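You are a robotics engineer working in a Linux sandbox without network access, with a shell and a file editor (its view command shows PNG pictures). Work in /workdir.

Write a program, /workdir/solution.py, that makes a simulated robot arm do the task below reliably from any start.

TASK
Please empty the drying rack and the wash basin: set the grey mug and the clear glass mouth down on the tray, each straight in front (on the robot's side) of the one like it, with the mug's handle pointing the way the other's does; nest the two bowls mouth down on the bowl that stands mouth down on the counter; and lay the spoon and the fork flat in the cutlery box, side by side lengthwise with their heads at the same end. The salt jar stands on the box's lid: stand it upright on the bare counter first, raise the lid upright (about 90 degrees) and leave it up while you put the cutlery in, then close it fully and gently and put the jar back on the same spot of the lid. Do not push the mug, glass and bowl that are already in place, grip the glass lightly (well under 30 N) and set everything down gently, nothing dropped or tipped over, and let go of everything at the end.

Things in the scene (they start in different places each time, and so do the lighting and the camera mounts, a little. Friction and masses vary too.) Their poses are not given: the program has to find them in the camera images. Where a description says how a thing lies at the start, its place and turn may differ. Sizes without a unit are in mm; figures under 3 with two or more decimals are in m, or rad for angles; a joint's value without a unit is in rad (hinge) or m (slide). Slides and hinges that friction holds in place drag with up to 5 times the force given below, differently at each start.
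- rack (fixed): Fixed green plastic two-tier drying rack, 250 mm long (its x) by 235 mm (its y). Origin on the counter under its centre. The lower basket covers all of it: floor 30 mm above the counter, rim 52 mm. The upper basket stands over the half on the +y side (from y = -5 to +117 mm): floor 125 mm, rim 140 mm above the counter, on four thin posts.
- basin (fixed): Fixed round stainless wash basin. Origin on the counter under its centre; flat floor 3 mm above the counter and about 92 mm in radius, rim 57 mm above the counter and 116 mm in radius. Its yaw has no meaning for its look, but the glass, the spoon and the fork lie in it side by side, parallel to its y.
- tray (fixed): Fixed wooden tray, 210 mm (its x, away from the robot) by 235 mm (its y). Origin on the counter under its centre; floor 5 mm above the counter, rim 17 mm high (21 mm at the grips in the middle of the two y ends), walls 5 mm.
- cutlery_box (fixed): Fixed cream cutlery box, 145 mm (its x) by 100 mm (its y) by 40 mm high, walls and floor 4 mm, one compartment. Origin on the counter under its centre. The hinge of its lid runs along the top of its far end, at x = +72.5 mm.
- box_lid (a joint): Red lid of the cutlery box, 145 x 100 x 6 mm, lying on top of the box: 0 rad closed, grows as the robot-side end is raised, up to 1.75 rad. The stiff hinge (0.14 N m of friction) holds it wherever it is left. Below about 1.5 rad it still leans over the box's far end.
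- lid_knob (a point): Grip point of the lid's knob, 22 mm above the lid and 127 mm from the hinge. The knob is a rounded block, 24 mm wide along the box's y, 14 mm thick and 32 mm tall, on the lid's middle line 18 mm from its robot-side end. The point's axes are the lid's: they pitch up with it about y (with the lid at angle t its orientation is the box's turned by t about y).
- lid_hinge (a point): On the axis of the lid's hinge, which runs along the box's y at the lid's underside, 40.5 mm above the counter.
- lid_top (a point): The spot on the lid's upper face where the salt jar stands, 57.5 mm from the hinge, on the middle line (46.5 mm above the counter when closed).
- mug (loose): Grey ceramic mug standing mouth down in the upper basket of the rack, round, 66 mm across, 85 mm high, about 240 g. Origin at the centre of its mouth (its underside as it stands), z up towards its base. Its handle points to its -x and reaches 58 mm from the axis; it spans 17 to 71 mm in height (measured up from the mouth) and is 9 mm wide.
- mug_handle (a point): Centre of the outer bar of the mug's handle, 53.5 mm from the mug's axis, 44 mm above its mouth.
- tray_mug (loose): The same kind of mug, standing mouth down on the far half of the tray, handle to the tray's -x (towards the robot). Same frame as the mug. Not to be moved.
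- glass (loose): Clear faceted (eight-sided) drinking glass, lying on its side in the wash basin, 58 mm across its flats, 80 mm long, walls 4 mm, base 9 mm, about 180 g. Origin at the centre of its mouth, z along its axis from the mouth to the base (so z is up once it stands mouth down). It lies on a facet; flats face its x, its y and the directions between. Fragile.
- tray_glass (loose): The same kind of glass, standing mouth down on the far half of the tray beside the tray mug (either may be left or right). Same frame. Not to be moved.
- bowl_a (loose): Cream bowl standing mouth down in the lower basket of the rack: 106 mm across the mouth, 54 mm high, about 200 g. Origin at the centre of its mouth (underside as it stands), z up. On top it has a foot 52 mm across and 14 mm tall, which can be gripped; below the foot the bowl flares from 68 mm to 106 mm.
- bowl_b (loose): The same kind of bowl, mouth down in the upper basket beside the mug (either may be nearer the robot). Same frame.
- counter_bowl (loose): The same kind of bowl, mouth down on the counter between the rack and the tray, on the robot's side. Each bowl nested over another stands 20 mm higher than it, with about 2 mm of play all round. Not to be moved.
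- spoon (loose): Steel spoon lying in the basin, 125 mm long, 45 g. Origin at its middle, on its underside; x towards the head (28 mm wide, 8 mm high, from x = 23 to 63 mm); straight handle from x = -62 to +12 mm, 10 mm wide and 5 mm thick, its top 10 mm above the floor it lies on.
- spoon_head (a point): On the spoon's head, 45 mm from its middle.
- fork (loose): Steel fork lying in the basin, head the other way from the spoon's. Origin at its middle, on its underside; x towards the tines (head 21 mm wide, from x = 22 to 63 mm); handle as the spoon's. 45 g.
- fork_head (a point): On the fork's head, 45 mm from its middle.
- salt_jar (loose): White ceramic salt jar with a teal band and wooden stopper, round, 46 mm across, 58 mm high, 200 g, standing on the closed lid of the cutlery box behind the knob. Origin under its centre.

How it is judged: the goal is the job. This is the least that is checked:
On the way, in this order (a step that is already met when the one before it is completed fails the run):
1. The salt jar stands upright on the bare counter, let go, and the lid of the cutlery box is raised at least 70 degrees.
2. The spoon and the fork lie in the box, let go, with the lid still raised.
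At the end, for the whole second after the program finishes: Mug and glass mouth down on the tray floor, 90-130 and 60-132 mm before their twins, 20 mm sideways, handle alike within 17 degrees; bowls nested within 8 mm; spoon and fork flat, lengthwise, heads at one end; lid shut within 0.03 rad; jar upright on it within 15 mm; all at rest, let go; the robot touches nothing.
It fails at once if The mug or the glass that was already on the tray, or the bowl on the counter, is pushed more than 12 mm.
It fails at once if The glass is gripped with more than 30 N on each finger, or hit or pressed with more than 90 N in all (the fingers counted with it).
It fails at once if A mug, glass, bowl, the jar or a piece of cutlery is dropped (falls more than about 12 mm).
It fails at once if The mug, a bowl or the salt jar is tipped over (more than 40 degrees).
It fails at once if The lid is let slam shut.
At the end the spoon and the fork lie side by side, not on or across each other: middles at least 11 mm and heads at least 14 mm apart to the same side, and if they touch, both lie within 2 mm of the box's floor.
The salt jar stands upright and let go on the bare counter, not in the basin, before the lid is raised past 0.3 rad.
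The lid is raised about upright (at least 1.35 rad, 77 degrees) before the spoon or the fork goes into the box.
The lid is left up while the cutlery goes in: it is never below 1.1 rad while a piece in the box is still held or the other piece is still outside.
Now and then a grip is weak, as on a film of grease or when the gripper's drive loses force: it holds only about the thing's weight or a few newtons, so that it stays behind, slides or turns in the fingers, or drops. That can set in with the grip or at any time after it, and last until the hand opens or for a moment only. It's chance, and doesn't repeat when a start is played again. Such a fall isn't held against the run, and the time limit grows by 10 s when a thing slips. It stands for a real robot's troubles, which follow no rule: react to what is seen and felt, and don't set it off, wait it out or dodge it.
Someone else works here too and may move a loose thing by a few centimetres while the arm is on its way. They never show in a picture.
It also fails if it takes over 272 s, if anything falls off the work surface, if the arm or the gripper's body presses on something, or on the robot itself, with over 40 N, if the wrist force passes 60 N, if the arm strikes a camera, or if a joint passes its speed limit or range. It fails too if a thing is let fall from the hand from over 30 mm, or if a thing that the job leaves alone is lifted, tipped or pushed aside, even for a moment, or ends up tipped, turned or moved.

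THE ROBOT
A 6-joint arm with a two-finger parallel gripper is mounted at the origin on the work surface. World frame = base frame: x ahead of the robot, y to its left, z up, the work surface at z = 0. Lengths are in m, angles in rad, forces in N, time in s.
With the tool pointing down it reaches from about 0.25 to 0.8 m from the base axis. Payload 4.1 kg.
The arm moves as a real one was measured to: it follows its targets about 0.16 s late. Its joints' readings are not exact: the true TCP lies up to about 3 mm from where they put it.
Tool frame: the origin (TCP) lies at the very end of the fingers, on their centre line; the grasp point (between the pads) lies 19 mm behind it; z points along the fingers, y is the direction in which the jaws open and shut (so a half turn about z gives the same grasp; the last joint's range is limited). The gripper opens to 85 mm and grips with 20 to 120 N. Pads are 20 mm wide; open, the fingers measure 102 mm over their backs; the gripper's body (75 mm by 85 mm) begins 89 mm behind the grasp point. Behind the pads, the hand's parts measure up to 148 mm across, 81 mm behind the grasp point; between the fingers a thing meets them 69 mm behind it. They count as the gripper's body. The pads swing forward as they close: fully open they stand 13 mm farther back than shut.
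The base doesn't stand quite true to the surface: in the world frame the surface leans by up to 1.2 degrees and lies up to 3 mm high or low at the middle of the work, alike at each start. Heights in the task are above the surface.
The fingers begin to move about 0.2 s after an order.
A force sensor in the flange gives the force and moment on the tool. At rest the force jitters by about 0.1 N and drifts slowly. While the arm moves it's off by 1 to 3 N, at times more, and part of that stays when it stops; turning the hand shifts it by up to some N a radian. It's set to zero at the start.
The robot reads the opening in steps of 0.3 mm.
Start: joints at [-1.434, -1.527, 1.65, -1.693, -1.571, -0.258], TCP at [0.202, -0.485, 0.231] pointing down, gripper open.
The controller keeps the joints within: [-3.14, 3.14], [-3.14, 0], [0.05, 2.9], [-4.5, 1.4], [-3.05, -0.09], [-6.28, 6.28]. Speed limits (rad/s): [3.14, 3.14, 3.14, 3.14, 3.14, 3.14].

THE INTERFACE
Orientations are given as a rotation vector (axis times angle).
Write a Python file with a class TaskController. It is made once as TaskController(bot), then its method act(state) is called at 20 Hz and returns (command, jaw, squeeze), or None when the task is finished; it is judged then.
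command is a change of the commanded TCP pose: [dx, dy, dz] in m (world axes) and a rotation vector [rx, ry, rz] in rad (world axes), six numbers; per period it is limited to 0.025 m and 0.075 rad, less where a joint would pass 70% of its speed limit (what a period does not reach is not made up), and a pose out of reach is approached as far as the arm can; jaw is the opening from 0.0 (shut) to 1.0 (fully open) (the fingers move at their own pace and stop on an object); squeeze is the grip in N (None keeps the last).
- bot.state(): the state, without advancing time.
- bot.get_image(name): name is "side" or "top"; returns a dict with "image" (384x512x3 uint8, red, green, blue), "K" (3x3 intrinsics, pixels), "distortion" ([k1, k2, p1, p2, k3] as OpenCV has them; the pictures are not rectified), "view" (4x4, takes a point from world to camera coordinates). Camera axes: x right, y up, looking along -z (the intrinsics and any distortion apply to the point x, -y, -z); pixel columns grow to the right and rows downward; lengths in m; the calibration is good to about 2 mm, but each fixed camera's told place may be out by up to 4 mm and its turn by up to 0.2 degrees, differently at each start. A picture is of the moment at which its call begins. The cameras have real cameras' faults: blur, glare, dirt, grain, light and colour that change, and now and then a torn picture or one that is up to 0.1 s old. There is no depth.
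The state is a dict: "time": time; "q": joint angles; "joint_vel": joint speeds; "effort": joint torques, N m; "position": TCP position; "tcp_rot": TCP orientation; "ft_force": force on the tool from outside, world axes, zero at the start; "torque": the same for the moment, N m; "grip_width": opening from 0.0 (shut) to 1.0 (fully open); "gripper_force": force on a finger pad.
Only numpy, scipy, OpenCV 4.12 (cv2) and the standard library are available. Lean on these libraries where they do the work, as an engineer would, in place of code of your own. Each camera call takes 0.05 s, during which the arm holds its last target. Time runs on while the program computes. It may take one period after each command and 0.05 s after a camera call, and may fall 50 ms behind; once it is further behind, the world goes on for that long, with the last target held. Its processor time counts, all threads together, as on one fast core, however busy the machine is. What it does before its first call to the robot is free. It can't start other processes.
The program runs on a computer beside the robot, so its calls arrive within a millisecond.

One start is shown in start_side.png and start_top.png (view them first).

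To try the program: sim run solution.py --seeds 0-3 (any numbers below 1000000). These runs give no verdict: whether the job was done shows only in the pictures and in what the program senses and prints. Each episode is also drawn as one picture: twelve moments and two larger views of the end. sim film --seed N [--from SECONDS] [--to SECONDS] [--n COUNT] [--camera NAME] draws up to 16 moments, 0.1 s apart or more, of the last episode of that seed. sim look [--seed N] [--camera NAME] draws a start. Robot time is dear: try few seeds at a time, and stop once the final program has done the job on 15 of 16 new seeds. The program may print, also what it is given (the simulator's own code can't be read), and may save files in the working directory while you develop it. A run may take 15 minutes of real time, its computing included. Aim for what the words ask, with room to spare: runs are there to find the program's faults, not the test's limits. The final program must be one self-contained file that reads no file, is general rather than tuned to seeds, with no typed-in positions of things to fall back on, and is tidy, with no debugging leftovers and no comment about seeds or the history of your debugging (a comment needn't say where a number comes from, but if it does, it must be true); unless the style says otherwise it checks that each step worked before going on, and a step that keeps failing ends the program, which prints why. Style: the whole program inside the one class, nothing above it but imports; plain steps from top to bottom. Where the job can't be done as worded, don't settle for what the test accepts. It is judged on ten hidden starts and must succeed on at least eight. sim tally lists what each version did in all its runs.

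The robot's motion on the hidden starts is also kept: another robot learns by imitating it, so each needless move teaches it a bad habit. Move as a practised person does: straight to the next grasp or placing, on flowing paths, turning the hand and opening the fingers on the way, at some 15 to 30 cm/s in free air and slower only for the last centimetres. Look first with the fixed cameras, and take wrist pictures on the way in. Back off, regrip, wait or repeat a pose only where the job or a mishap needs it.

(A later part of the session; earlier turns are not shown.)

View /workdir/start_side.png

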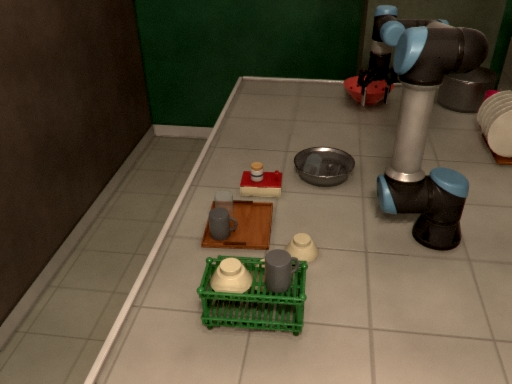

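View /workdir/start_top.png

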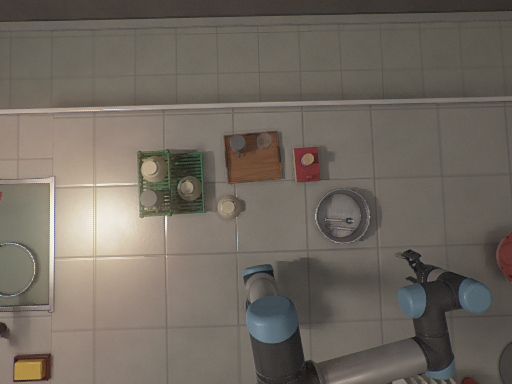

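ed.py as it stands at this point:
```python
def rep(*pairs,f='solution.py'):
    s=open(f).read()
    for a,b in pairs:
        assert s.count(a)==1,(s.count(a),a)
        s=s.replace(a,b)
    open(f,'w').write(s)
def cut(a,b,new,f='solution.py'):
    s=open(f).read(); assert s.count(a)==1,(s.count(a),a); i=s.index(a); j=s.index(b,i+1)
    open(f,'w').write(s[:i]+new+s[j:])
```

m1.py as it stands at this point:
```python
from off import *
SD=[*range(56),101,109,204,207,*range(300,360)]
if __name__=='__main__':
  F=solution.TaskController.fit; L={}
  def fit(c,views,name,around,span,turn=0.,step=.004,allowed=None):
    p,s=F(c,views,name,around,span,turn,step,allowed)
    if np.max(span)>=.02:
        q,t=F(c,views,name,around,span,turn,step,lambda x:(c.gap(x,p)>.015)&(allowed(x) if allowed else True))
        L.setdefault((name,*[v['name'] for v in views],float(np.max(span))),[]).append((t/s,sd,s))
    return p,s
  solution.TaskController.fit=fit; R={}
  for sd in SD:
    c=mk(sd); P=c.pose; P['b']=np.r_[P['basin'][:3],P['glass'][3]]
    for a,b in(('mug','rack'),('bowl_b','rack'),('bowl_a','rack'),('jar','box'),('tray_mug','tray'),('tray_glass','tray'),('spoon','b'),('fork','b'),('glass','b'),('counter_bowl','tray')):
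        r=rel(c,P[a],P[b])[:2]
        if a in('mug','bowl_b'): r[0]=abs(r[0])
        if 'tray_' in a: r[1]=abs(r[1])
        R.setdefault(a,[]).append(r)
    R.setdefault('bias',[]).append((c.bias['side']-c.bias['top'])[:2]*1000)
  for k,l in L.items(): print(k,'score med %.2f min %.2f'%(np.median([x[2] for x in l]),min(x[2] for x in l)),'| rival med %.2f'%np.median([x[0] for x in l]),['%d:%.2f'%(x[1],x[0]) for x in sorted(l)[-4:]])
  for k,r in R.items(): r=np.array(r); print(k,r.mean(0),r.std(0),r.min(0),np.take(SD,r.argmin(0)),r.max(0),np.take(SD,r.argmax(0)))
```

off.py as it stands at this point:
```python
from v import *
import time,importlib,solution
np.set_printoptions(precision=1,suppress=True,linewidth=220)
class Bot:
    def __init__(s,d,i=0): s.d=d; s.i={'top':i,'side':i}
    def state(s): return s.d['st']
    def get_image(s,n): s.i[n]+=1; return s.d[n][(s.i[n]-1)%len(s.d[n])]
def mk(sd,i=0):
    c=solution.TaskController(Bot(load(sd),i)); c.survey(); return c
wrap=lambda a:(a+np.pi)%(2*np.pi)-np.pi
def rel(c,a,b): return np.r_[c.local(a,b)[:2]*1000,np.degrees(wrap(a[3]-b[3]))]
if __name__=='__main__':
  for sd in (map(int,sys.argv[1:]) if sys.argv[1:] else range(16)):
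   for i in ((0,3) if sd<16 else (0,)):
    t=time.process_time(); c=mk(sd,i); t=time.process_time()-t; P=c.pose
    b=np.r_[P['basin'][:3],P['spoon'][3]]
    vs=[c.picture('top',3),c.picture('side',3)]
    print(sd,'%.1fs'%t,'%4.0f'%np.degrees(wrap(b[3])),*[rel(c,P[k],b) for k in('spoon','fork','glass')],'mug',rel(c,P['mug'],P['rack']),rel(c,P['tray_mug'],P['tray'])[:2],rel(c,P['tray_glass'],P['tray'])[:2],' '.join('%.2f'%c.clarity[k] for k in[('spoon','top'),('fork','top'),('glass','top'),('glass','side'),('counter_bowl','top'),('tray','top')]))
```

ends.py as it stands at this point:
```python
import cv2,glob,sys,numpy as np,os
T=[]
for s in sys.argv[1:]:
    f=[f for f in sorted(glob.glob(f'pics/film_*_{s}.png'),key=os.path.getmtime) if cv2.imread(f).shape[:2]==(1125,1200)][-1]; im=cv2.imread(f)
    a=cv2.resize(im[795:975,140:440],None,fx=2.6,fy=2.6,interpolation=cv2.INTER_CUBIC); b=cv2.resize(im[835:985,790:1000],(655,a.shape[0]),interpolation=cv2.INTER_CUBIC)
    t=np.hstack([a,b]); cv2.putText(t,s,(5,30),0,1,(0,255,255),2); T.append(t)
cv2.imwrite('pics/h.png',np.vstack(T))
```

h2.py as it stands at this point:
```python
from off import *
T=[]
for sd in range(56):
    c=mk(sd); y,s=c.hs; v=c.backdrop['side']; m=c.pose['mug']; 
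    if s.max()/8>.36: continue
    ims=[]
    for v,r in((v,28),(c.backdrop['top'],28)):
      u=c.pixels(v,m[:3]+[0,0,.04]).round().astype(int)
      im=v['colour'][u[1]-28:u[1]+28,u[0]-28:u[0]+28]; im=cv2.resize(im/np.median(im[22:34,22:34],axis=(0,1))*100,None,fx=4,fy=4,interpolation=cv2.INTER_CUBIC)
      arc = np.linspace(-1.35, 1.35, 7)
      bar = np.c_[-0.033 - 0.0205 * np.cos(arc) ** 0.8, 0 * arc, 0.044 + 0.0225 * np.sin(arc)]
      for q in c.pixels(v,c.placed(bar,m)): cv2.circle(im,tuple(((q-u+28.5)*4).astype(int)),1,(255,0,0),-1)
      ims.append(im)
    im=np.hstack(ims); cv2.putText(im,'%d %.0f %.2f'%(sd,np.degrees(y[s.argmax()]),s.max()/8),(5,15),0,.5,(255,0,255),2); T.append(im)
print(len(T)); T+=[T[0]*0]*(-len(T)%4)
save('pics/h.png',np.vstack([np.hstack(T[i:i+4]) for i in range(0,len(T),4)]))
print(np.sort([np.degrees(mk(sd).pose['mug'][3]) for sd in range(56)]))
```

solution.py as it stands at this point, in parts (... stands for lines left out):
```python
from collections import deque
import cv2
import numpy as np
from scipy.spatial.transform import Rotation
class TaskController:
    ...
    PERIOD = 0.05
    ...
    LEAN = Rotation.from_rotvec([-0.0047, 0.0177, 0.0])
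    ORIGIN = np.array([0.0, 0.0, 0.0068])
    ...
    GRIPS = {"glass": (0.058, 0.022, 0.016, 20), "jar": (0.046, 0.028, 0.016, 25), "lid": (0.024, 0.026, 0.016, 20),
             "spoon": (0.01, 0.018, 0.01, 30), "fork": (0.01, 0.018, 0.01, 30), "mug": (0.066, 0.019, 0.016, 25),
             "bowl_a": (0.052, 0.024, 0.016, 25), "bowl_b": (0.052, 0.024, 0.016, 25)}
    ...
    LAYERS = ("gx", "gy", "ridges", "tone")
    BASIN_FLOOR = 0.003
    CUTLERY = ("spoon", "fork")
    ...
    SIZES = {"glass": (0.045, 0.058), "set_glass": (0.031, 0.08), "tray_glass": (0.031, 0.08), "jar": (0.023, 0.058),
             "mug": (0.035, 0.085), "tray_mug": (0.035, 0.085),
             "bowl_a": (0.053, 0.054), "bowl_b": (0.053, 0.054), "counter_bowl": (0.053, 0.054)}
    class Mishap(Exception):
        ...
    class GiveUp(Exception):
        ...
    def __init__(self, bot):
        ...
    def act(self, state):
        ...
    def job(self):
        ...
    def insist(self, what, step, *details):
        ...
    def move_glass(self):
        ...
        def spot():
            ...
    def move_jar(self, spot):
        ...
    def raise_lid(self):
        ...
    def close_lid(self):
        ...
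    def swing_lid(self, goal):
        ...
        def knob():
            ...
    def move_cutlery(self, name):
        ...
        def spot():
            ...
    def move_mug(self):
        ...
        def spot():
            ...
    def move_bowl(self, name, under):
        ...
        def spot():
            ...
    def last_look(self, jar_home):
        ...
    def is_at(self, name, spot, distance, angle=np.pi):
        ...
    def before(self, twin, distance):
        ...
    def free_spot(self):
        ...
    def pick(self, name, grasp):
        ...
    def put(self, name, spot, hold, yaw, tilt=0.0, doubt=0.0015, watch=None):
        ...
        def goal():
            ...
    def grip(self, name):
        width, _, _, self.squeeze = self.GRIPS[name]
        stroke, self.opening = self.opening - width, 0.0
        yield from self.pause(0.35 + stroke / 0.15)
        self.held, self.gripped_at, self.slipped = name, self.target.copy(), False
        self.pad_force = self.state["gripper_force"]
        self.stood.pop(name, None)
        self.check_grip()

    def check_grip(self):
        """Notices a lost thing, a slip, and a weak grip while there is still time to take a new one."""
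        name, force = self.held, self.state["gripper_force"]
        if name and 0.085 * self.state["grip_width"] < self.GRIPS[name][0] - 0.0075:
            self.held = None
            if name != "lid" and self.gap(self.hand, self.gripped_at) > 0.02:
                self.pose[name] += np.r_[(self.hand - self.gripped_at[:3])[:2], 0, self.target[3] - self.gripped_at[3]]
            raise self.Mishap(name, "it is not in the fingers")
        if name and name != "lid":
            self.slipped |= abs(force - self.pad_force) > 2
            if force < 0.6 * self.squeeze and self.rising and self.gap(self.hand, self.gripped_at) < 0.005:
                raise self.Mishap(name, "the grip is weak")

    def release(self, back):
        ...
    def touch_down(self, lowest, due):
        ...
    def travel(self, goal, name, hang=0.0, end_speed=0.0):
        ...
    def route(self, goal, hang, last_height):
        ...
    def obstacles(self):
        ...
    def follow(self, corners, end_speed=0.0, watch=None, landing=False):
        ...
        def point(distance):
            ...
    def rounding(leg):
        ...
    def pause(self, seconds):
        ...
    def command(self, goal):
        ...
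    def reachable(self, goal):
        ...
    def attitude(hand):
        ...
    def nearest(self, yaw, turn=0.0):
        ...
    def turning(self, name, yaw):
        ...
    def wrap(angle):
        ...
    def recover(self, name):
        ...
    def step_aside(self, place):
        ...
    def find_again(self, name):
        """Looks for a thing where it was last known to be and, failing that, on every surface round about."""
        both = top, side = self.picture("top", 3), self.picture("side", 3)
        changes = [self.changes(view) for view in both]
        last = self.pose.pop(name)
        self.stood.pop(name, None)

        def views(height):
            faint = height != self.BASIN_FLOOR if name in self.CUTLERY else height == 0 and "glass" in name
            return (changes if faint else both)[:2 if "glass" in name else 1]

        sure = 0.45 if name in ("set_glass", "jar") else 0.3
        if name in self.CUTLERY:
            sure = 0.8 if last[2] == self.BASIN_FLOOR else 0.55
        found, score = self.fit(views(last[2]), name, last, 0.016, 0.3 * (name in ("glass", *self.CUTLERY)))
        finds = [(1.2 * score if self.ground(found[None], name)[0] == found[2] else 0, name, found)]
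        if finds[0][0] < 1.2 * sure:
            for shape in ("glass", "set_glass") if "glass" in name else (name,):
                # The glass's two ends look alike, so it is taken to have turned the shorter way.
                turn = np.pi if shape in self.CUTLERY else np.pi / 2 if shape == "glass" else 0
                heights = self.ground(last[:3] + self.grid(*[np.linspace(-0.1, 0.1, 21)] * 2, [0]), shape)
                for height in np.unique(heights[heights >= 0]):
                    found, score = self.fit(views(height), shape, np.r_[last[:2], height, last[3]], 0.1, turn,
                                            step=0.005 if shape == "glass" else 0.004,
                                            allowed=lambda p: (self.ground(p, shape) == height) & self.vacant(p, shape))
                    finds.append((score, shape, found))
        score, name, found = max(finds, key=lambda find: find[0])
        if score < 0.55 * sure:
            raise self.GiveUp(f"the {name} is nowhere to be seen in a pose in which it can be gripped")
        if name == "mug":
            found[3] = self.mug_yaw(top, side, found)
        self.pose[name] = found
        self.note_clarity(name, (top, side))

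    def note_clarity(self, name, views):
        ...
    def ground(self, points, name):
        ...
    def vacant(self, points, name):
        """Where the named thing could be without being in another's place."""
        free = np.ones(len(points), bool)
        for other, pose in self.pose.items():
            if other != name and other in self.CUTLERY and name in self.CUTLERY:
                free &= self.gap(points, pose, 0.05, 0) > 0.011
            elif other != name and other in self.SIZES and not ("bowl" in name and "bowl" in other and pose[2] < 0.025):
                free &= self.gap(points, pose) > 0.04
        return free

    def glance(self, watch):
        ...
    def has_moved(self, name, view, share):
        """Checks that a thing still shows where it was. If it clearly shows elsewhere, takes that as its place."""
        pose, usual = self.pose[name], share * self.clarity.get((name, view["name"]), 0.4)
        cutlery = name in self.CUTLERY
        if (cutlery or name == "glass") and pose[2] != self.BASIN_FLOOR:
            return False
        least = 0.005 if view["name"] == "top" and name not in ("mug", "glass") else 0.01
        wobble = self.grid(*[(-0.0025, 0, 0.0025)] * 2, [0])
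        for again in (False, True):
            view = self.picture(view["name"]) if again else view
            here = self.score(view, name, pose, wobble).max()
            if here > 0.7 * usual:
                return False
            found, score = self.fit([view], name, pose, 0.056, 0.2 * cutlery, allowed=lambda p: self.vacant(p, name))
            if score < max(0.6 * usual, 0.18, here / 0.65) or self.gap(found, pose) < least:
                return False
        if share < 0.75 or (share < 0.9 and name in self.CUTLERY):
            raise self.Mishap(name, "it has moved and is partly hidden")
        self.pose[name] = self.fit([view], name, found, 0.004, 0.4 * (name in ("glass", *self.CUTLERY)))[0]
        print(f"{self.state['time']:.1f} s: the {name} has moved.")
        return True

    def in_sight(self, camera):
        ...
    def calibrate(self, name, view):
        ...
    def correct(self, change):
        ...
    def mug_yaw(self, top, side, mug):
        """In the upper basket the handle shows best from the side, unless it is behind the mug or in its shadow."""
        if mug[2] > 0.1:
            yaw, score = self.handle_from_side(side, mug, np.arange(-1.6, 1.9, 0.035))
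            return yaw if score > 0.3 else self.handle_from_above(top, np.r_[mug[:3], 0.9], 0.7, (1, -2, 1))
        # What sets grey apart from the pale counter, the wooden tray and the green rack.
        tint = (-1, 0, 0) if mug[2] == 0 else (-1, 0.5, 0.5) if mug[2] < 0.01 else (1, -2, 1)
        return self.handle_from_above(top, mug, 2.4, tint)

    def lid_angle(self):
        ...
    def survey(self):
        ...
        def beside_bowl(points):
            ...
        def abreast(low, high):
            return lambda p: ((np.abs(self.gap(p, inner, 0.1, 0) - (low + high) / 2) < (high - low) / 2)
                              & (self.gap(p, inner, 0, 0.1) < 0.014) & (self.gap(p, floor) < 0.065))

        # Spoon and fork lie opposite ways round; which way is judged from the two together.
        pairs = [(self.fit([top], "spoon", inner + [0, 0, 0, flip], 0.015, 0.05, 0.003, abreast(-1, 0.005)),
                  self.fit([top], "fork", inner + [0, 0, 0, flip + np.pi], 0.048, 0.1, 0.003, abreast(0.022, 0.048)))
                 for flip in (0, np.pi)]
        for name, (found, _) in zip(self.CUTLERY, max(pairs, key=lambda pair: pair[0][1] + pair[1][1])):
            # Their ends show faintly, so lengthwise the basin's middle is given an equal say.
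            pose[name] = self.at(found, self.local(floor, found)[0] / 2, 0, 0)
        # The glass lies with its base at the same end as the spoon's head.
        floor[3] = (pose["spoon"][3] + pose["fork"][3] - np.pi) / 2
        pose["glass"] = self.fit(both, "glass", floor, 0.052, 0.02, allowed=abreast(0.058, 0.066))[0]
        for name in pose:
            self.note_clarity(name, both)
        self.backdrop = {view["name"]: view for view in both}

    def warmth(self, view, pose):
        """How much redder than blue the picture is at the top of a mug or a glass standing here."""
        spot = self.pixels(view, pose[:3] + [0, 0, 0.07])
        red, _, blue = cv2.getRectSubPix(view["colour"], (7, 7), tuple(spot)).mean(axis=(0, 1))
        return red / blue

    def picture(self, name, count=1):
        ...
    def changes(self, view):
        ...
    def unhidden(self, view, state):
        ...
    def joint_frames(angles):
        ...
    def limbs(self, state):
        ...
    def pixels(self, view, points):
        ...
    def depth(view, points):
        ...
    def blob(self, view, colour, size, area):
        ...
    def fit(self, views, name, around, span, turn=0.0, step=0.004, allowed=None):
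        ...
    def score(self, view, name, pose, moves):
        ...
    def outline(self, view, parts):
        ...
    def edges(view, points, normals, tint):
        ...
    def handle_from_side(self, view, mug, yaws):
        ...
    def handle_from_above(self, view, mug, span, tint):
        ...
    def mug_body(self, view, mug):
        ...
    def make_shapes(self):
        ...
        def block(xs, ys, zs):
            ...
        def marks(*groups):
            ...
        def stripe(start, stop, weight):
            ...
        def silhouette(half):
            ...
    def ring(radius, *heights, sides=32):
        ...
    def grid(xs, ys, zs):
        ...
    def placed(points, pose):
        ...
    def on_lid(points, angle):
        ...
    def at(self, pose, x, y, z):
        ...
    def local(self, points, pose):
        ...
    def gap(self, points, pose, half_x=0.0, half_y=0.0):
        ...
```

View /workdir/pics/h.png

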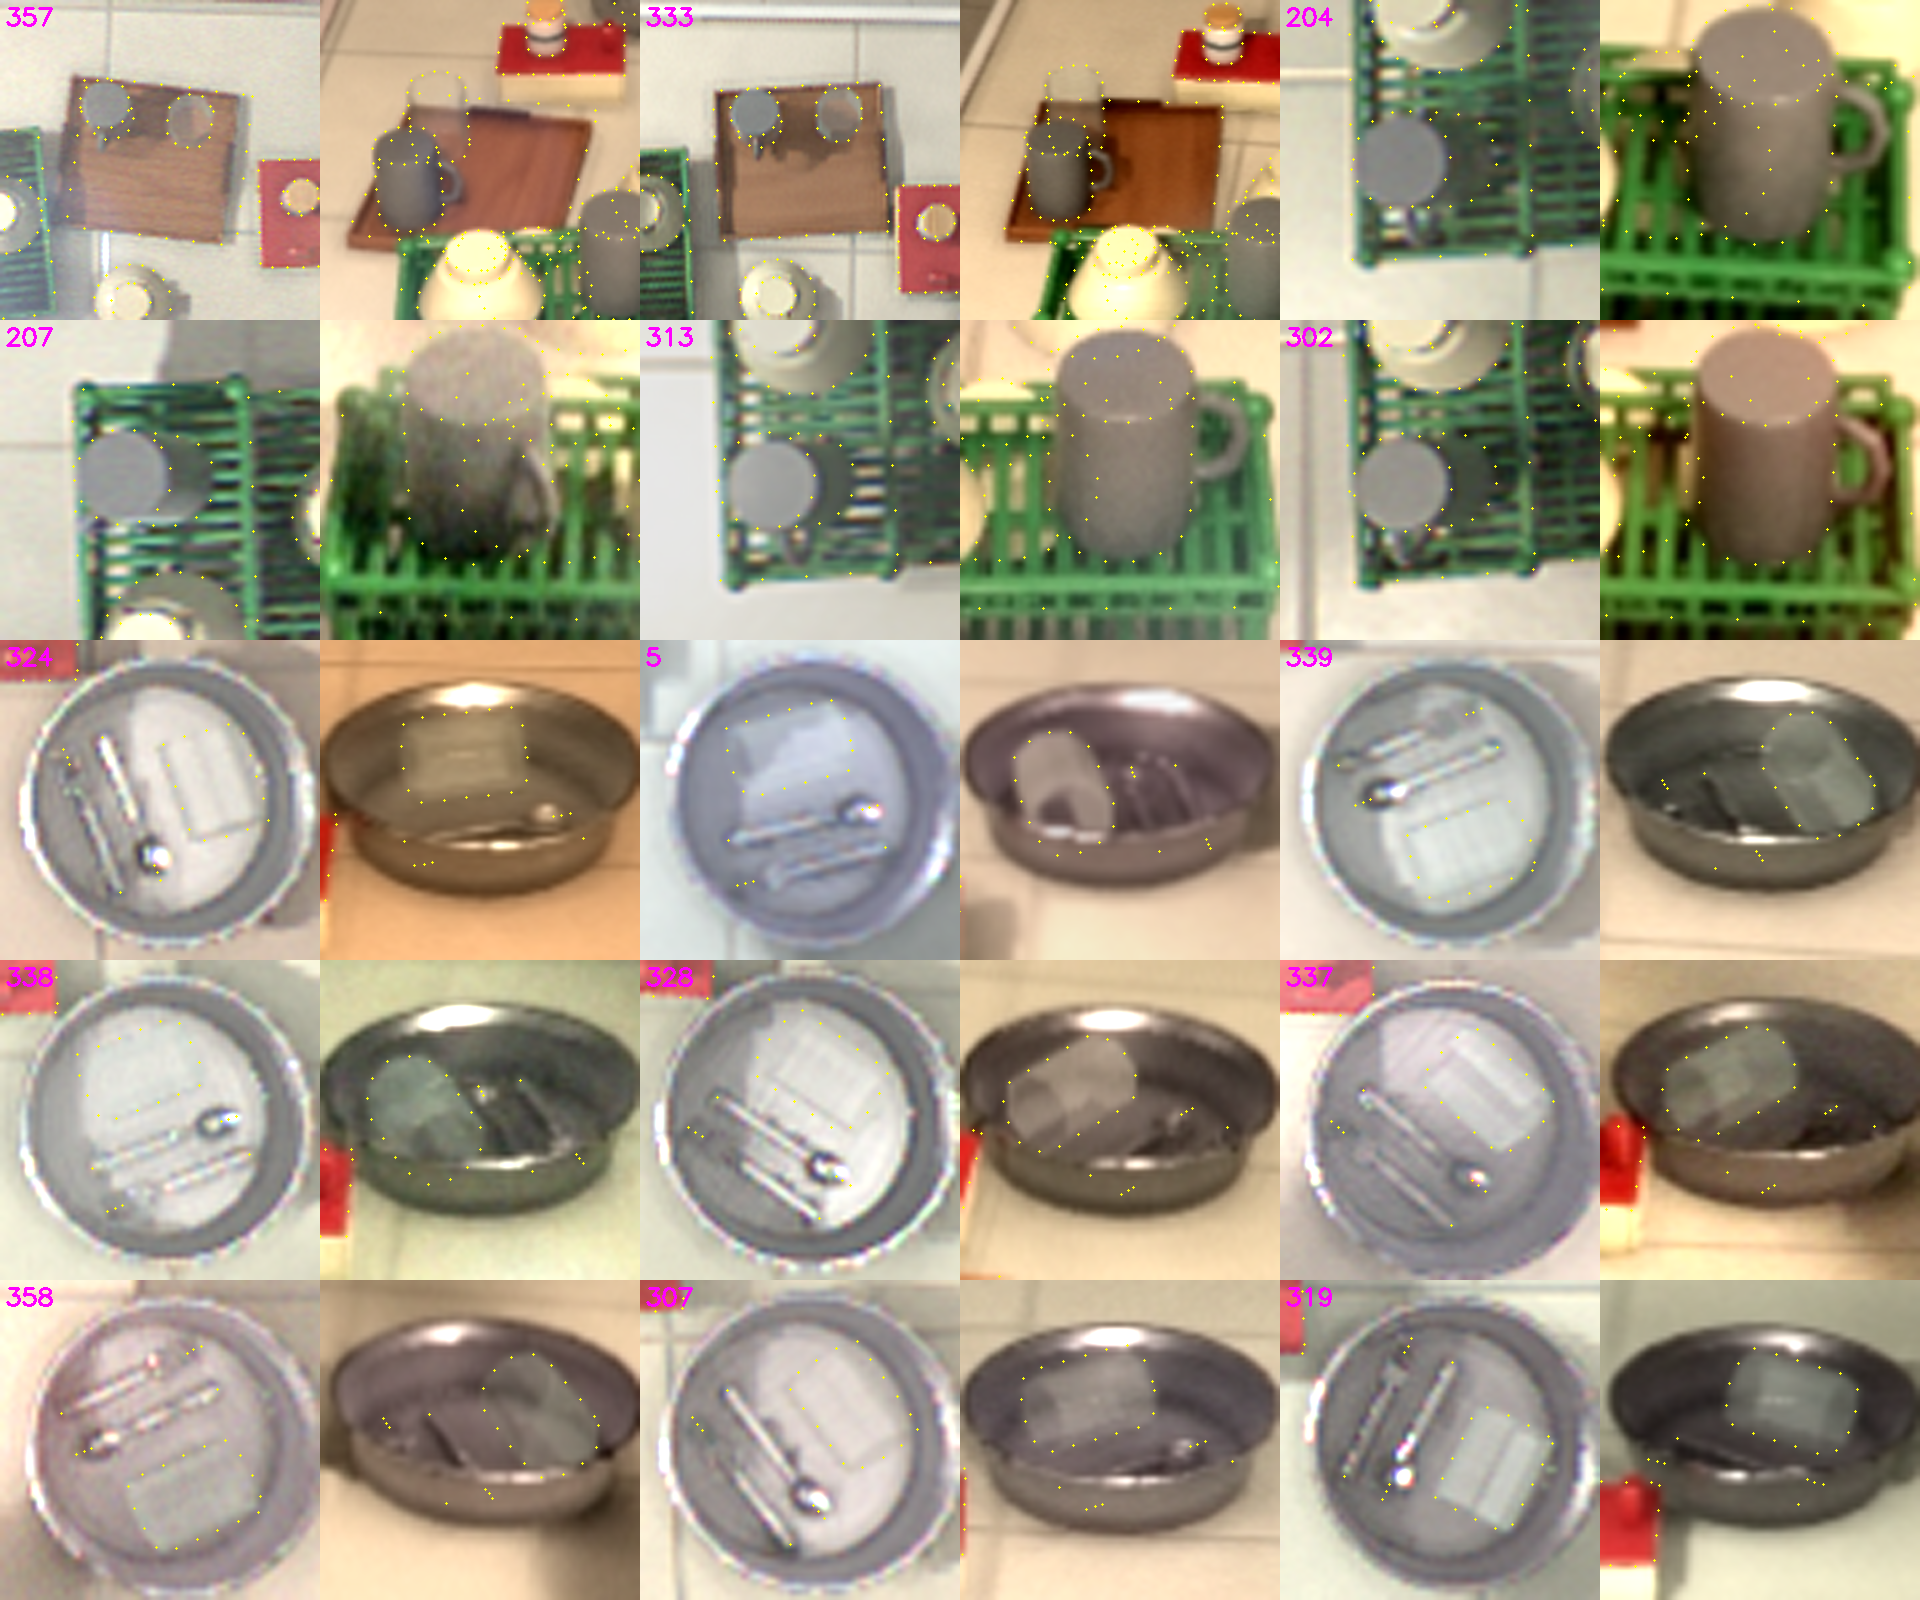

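```bash
cd /workdir && export OPENBLAS_NUM_THREADS=1; python3 - <<'E'
from ed import *
cut('        for name, (found, _) in zip(self.CUTLERY','        # The glass lies with its base','''        (pose["spoon"], _), (pose["fork"], _) = max(pairs, key=lambda pair: pair[0][1] + pair[1][1])
''')
rep(('''abreast(0.058, 0.066))[0]
''','''abreast(0.058, 0.066))[0]
        for name in ("glass", *self.CUTLERY):
            # Their ends show faintly, so lengthwise the basin's middle is given an equal say.
            pose[name] = self.at(pose[name], self.local(floor, pose[name])[0] / 2, 0, 0)
'''),
('''        self.held, self.gripped_at, self.slipped = name''','''        if 0.085 * self.state["grip_width"] < width - 0.0075:
            self.opening = width + stroke
            yield from self.pause(0.3)
            raise self.Mishap(name, "the fingers did not close on it")
        self.held, self.gripped_at, self.slipped = name'''),
('''        self.stood.pop(name, None)
        self.check_grip()
''','''        self.stood.pop(name, None)
'''),
('if name and 0.085 * self.state["grip_width"] <','if name and force < 5 and 0.085 * self.state["grip_width"] <'),
('"it is not in the fingers"','"it has slipped out of the fingers"'),
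('[:2 if "glass" in name else 1]','[:2 if "glass" in name or (name == "mug" and height > 0.1) else 1]'),
('step=0.005 if shape == "glass" else 0.004,','step={"glass": 0.005, "mug": 0.003}.get(shape, 0.004),'),
('free &= self.gap(points, pose) > 0.04','free &= self.gap(points, pose) > 0.7 * (self.SIZES[other][0] + self.SIZES.get(name, [0.012])[0])'),
('''self.fit([view], name, pose, 0.056, 0.2 * cutlery, allowed=lambda p: self.vacant(p, name))''','''self.fit([view], name, pose, 0.056, 0.2 * cutlery, 0.003 if name == "mug" else 0.004,
                                    lambda p: self.vacant(p, name))'''))
E
awk 'length>120{print NR": "$0}' solution.py; python3 m1.py | grep -E "mug|glass|bias"
cat > m3.py <<'E'
from m1 import *
Y=[];H=[];W=[];rng=np.random.default_rng(0);B={}
for sd in SD:
    c=mk(sd); P=c.pose; d=P['tray_mug']-P['tray_glass']; Y.append(np.degrees(np.arctan(-d[0]/d[1])-P['tray'][3]))
    m=P['mug']; a=c.handle_from_above(c.backdrop['top'],np.r_[m[:3],0],1.6,(1,-2,1)); s=c.handle_from_side(c.backdrop['side'],m,np.arange(-1.6,1.9,.035))[1]
    if abs(a-m[3])>.25: H.append((sd,round(np.degrees(m[3])),round(np.degrees(a)),round(float(s),2)))
    c.state=c.bot.state()
    for n in('mug','bowl_a','bowl_b','jar','glass','spoon','fork'):
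        t=P[n].copy(); a=rng.uniform(0,6.28); P[n]=t+[.03*np.cos(a),.03*np.sin(a),0,0]
        import io,contextlib
        with contextlib.redirect_stdout(io.StringIO()):
            for k in range(2): c.has_moved(n,c.picture('top'),1)
        B.setdefault(n,[]).append(c.gap(P[n],t)*1000); P[n]=t
print(np.std(Y),np.min(Y),np.max(Y)); print(H)
for n,b in B.items(): b=np.array(b); print(n,(b>6).sum(),(b>12).sum(),len(b))
E
python3 m3.py
```

```text
('mug', 'top', 0.09) score med 0.35 min 0.16 | rival med 0.55 ['307:0.80', '49:0.82', '207:0.83', '300:0.83']
('mug', 'side', 0.02) score med 0.44 min 0.26 | rival med 0.53 ['204:0.67', '306:0.71', '35:0.72', '20:0.73']
('mug', 'top', 'side', 0.09) score med 0.38 min 0.25 | rival med 0.46 ['35:0.61', '47:0.61', '329:0.61', '20:0.69']
('tray_mug', 'top', 'side', 0.03) score med 0.38 min 0.28 | rival med 0.43 ['4:0.51', '25:0.51', '2:0.54', '337:0.55']
('tray_glass', 'top', 'side', 0.03) score med 0.63 min 0.37 | rival med 0.31 ['336:0.45', '15:0.46', '42:0.48', '1:0.49']
('glass', 'top', 'side', 0.052) score med 0.49 min 0.21 | rival med 0.39 ['328:0.73', '339:0.75', '5:0.79', '324:0.83']
mug [59.1 54.7] [2.  1.5] [55.4 50.9] [45 18] [64.4 58.5] [337  41]
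tray_mug [53.7 55.2] [1.4 3.1] [50.  50.2] [ 40 313] [56.9 77.5] [  8 357]
tray_glass [53.3 54.8] [1.2 2.6] [50.7 35.2] [ 23 357] [56.5 59.3] [ 12 346]
glass [-0.1 42.9] [1.5 2.5] [-6.  35.2] [328   0] [ 4.6 48.1] [337 354]
bias [ 0.3 -1.3] [4.1 5.2] [ -8.8 -15.2] [ 47 304] [10.  11.5] [312 109]
0.9208366265076723 -1.769568974006042 2.0814574650373654
[(2, -30, 89, 0.77), (4, -78, 49, 0.58), (19, -28, 77, 0.81), (24, -9, 81, 0.62), (25, -40, 73, 0.75), (32, -56, 47, 0.43), (41, -44, 65, 0.62), (46, -72, 51, 0.41), (49, 54, 77, 0.02), (53, 88, 59, 0.04), (55, -34, 65, 0.76), (300, 58, -42, 0.19), (301, 27, 63, 0.32), (302, -11, 43, 0.87), (310, 1, 53, 0.72), (316, 5, 51, 0.71), (319, -70, -25, 0.56), (321, -68, -34, 0.58), (328, 90, 57, 0.13), (332, 3, -13, 0.73), (334, -56, -32, 0.71), (336, -21, 73, 0.84), (345, -54, -1, 0.71), (348, -17, 29, 0.79), (352, -58, 51, 0.66)]
mug 1 0 120
bowl_a 0 0 120
bowl_b 0 0 120
jar 0 0 120
glass 42 31 120
spoon 4 1 120
fork 6 5 120
```

```bash
cd /workdir && export OPENBLAS_NUM_THREADS=1; cat > h2.py <<'E'
from m1 import *
T=[]
for sd in [49,53,*SD[56:]]:
    c=mk(sd); v=c.backdrop['side']; m=c.pose['mug']; y,s=c.handle_from_side(v,m,np.arange(-1.6,1.9,.035))
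    if s>.4: continue
    ims=[]
    for v in(v,c.backdrop['top']):
      u=c.pixels(v,m[:3]+[0,0,.04]).round().astype(int)
      im=v['colour'][u[1]-28:u[1]+28,u[0]-28:u[0]+28]; im=cv2.resize(im/np.median(im[22:34,22:34],axis=(0,1))*120,None,fx=4,fy=4,interpolation=cv2.INTER_CUBIC)
      arc = np.linspace(-1.35, 1.35, 5)
      bar = np.c_[-0.033 - 0.0205 * np.cos(arc) ** 0.8, 0 * arc, 0.044 + 0.0225 * np.sin(arc)]
      for q in c.pixels(v,c.placed(bar,m)): cv2.circle(im,tuple(((q-u+28.5)*4).astype(int)),1,(255,0,0),-1)
      ims.append(im)
    im=np.hstack(ims); cv2.putText(im,'%d side %.0f %.2f -> %.0f'%(sd,np.degrees(y),s,np.degrees(m[3])),(5,15),0,.5,(255,0,255),2); T.append(im)
print(len(T)); T+=[T[0]*0]*(-len(T)%4)
save('pics/h.png',np.vstack([np.hstack(T[i:i+4]) for i in range(0,len(T),4)]))
E
python3 h2.py
```

View /workdir/pics/h.png

```text
25
```

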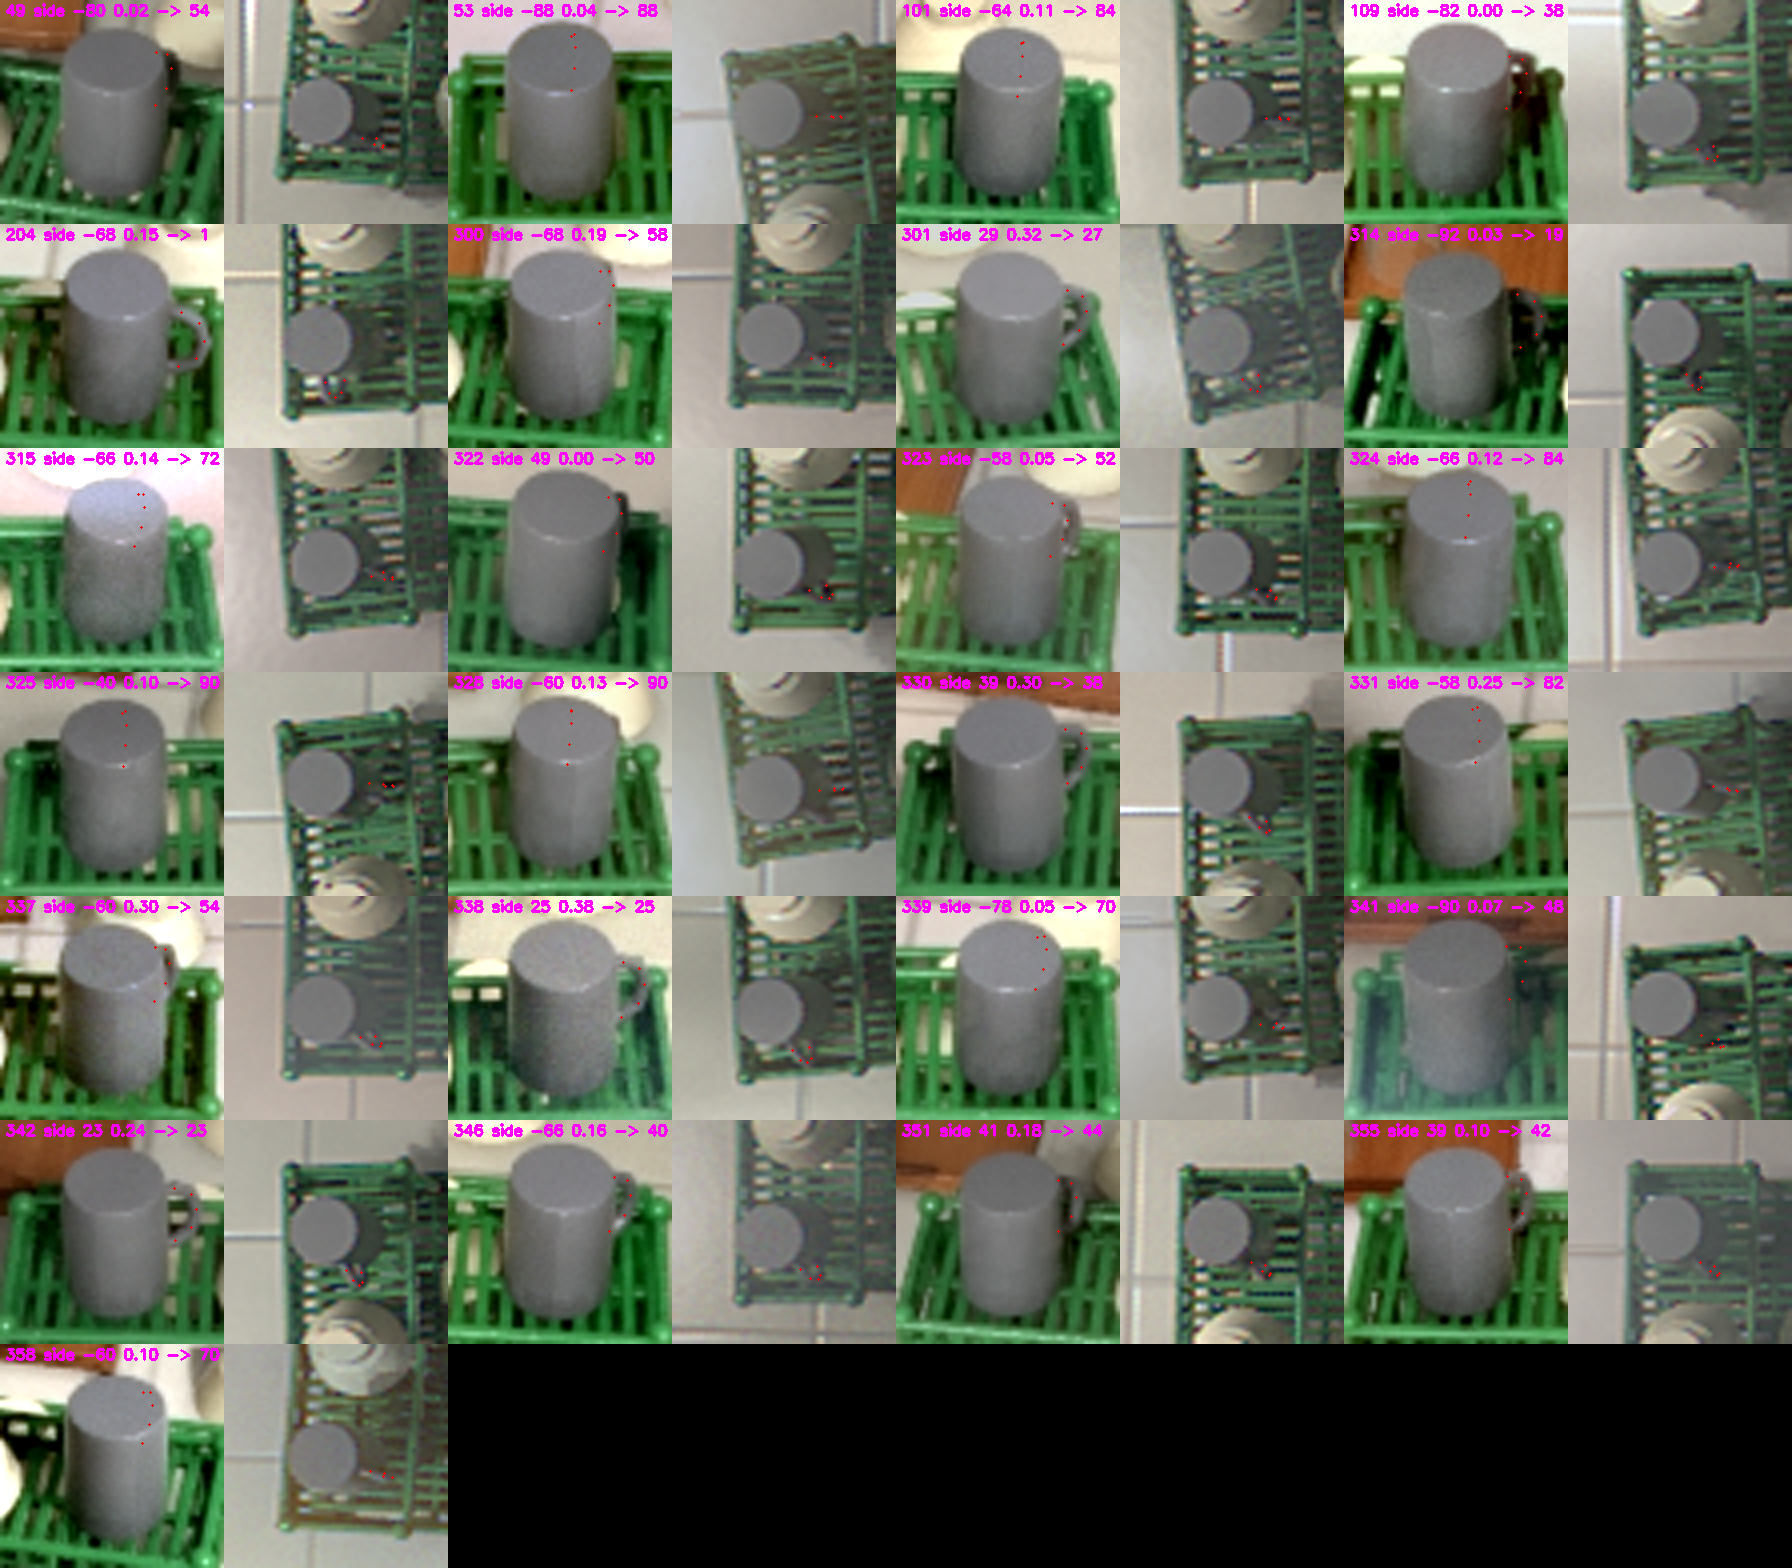

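```bash
cd /workdir && export OPENBLAS_NUM_THREADS=1; python3 - <<'E'
from ed import *
rep(('score > 0.3 else self.handle_from_above(top, np.r_[mug[:3], 0.9], 0.7,','score > 0.36 else self.handle_from_above(top, np.r_[mug[:3], 0.7], 0.72,'))
from off import *
print([(s,round(np.degrees(mk(s).pose['mug'][3]))) for s in (53,101,204,207,301,324,325,328,330,331,337,23,26,0,13,49,29,32,46)])
E
sim run solution.py --seeds 204; sim run solution.py --seeds 207; sim run solution.py --seeds 400-401; python3 ends.py 204 207 400 401
```

View /workdir/pics/h.png

```text
[(53, 57), (101, 75), (204, 1), (207, -44), (301, 63), (324, 81), (325, 73), (328, 67), (330, 37), (331, 79), (337, 53), (23, 11), (26, 23), (0, 25), (13, 81), (49, 77), (29, -44), (32, -56), (46, -72)]
seed 204: ran (76.36 s, 0.36 s of it while the program computed)
  peaks (forces smoothed over 0.04 s; joint_speed as a share of its limit): {'wrist_N': 19.27, 'joint_speed': 0.46}
  printed:
    61.5 s, trying to nest the lower basket's bowl: the grip is weak.
    Done.
seed 204 drawn, picture: /workdir/pics/film_179_204.png
1 run
seed 207: ran (80.18 s, 0.23 s of it while the program computed)
  peaks (forces smoothed over 0.04 s; joint_speed as a share of its limit): {'wrist_N': 19.51, 'joint_speed': 0.54}
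  printed:
    62.1 s, trying to nest the lower basket's bowl: the grip is weak.
    65.2 s, trying to nest the lower basket's bowl: the grip is weak.
    Done.
seed 207 drawn, picture: /workdir/pics/film_180_207.png
1 run
seed 400: ran (74.97 s, 0.32 s of it while the program computed)
  peaks (forces smoothed over 0.04 s; joint_speed as a share of its limit): {'wrist_N': 18.38, 'joint_speed': 0.57}
  printed:
    Done.
seed 401: ran (80.91 s, 0.31 s of it while the program computed)
  peaks (forces smoothed over 0.04 s; joint_speed as a share of its limit): {'wrist_N': 16.23, 'joint_speed': 0.6}
  printed:
    47.9 s, trying to put the jar back: the grip is weak.
    55.0 s, trying to put the jar back: it has shifted in the fingers.
    Done.
seed 400 drawn, picture: /workdir/pics/film_182_400.png
seed 401 drawn, picture: /workdir/pics/film_182_401.png
2 run
```

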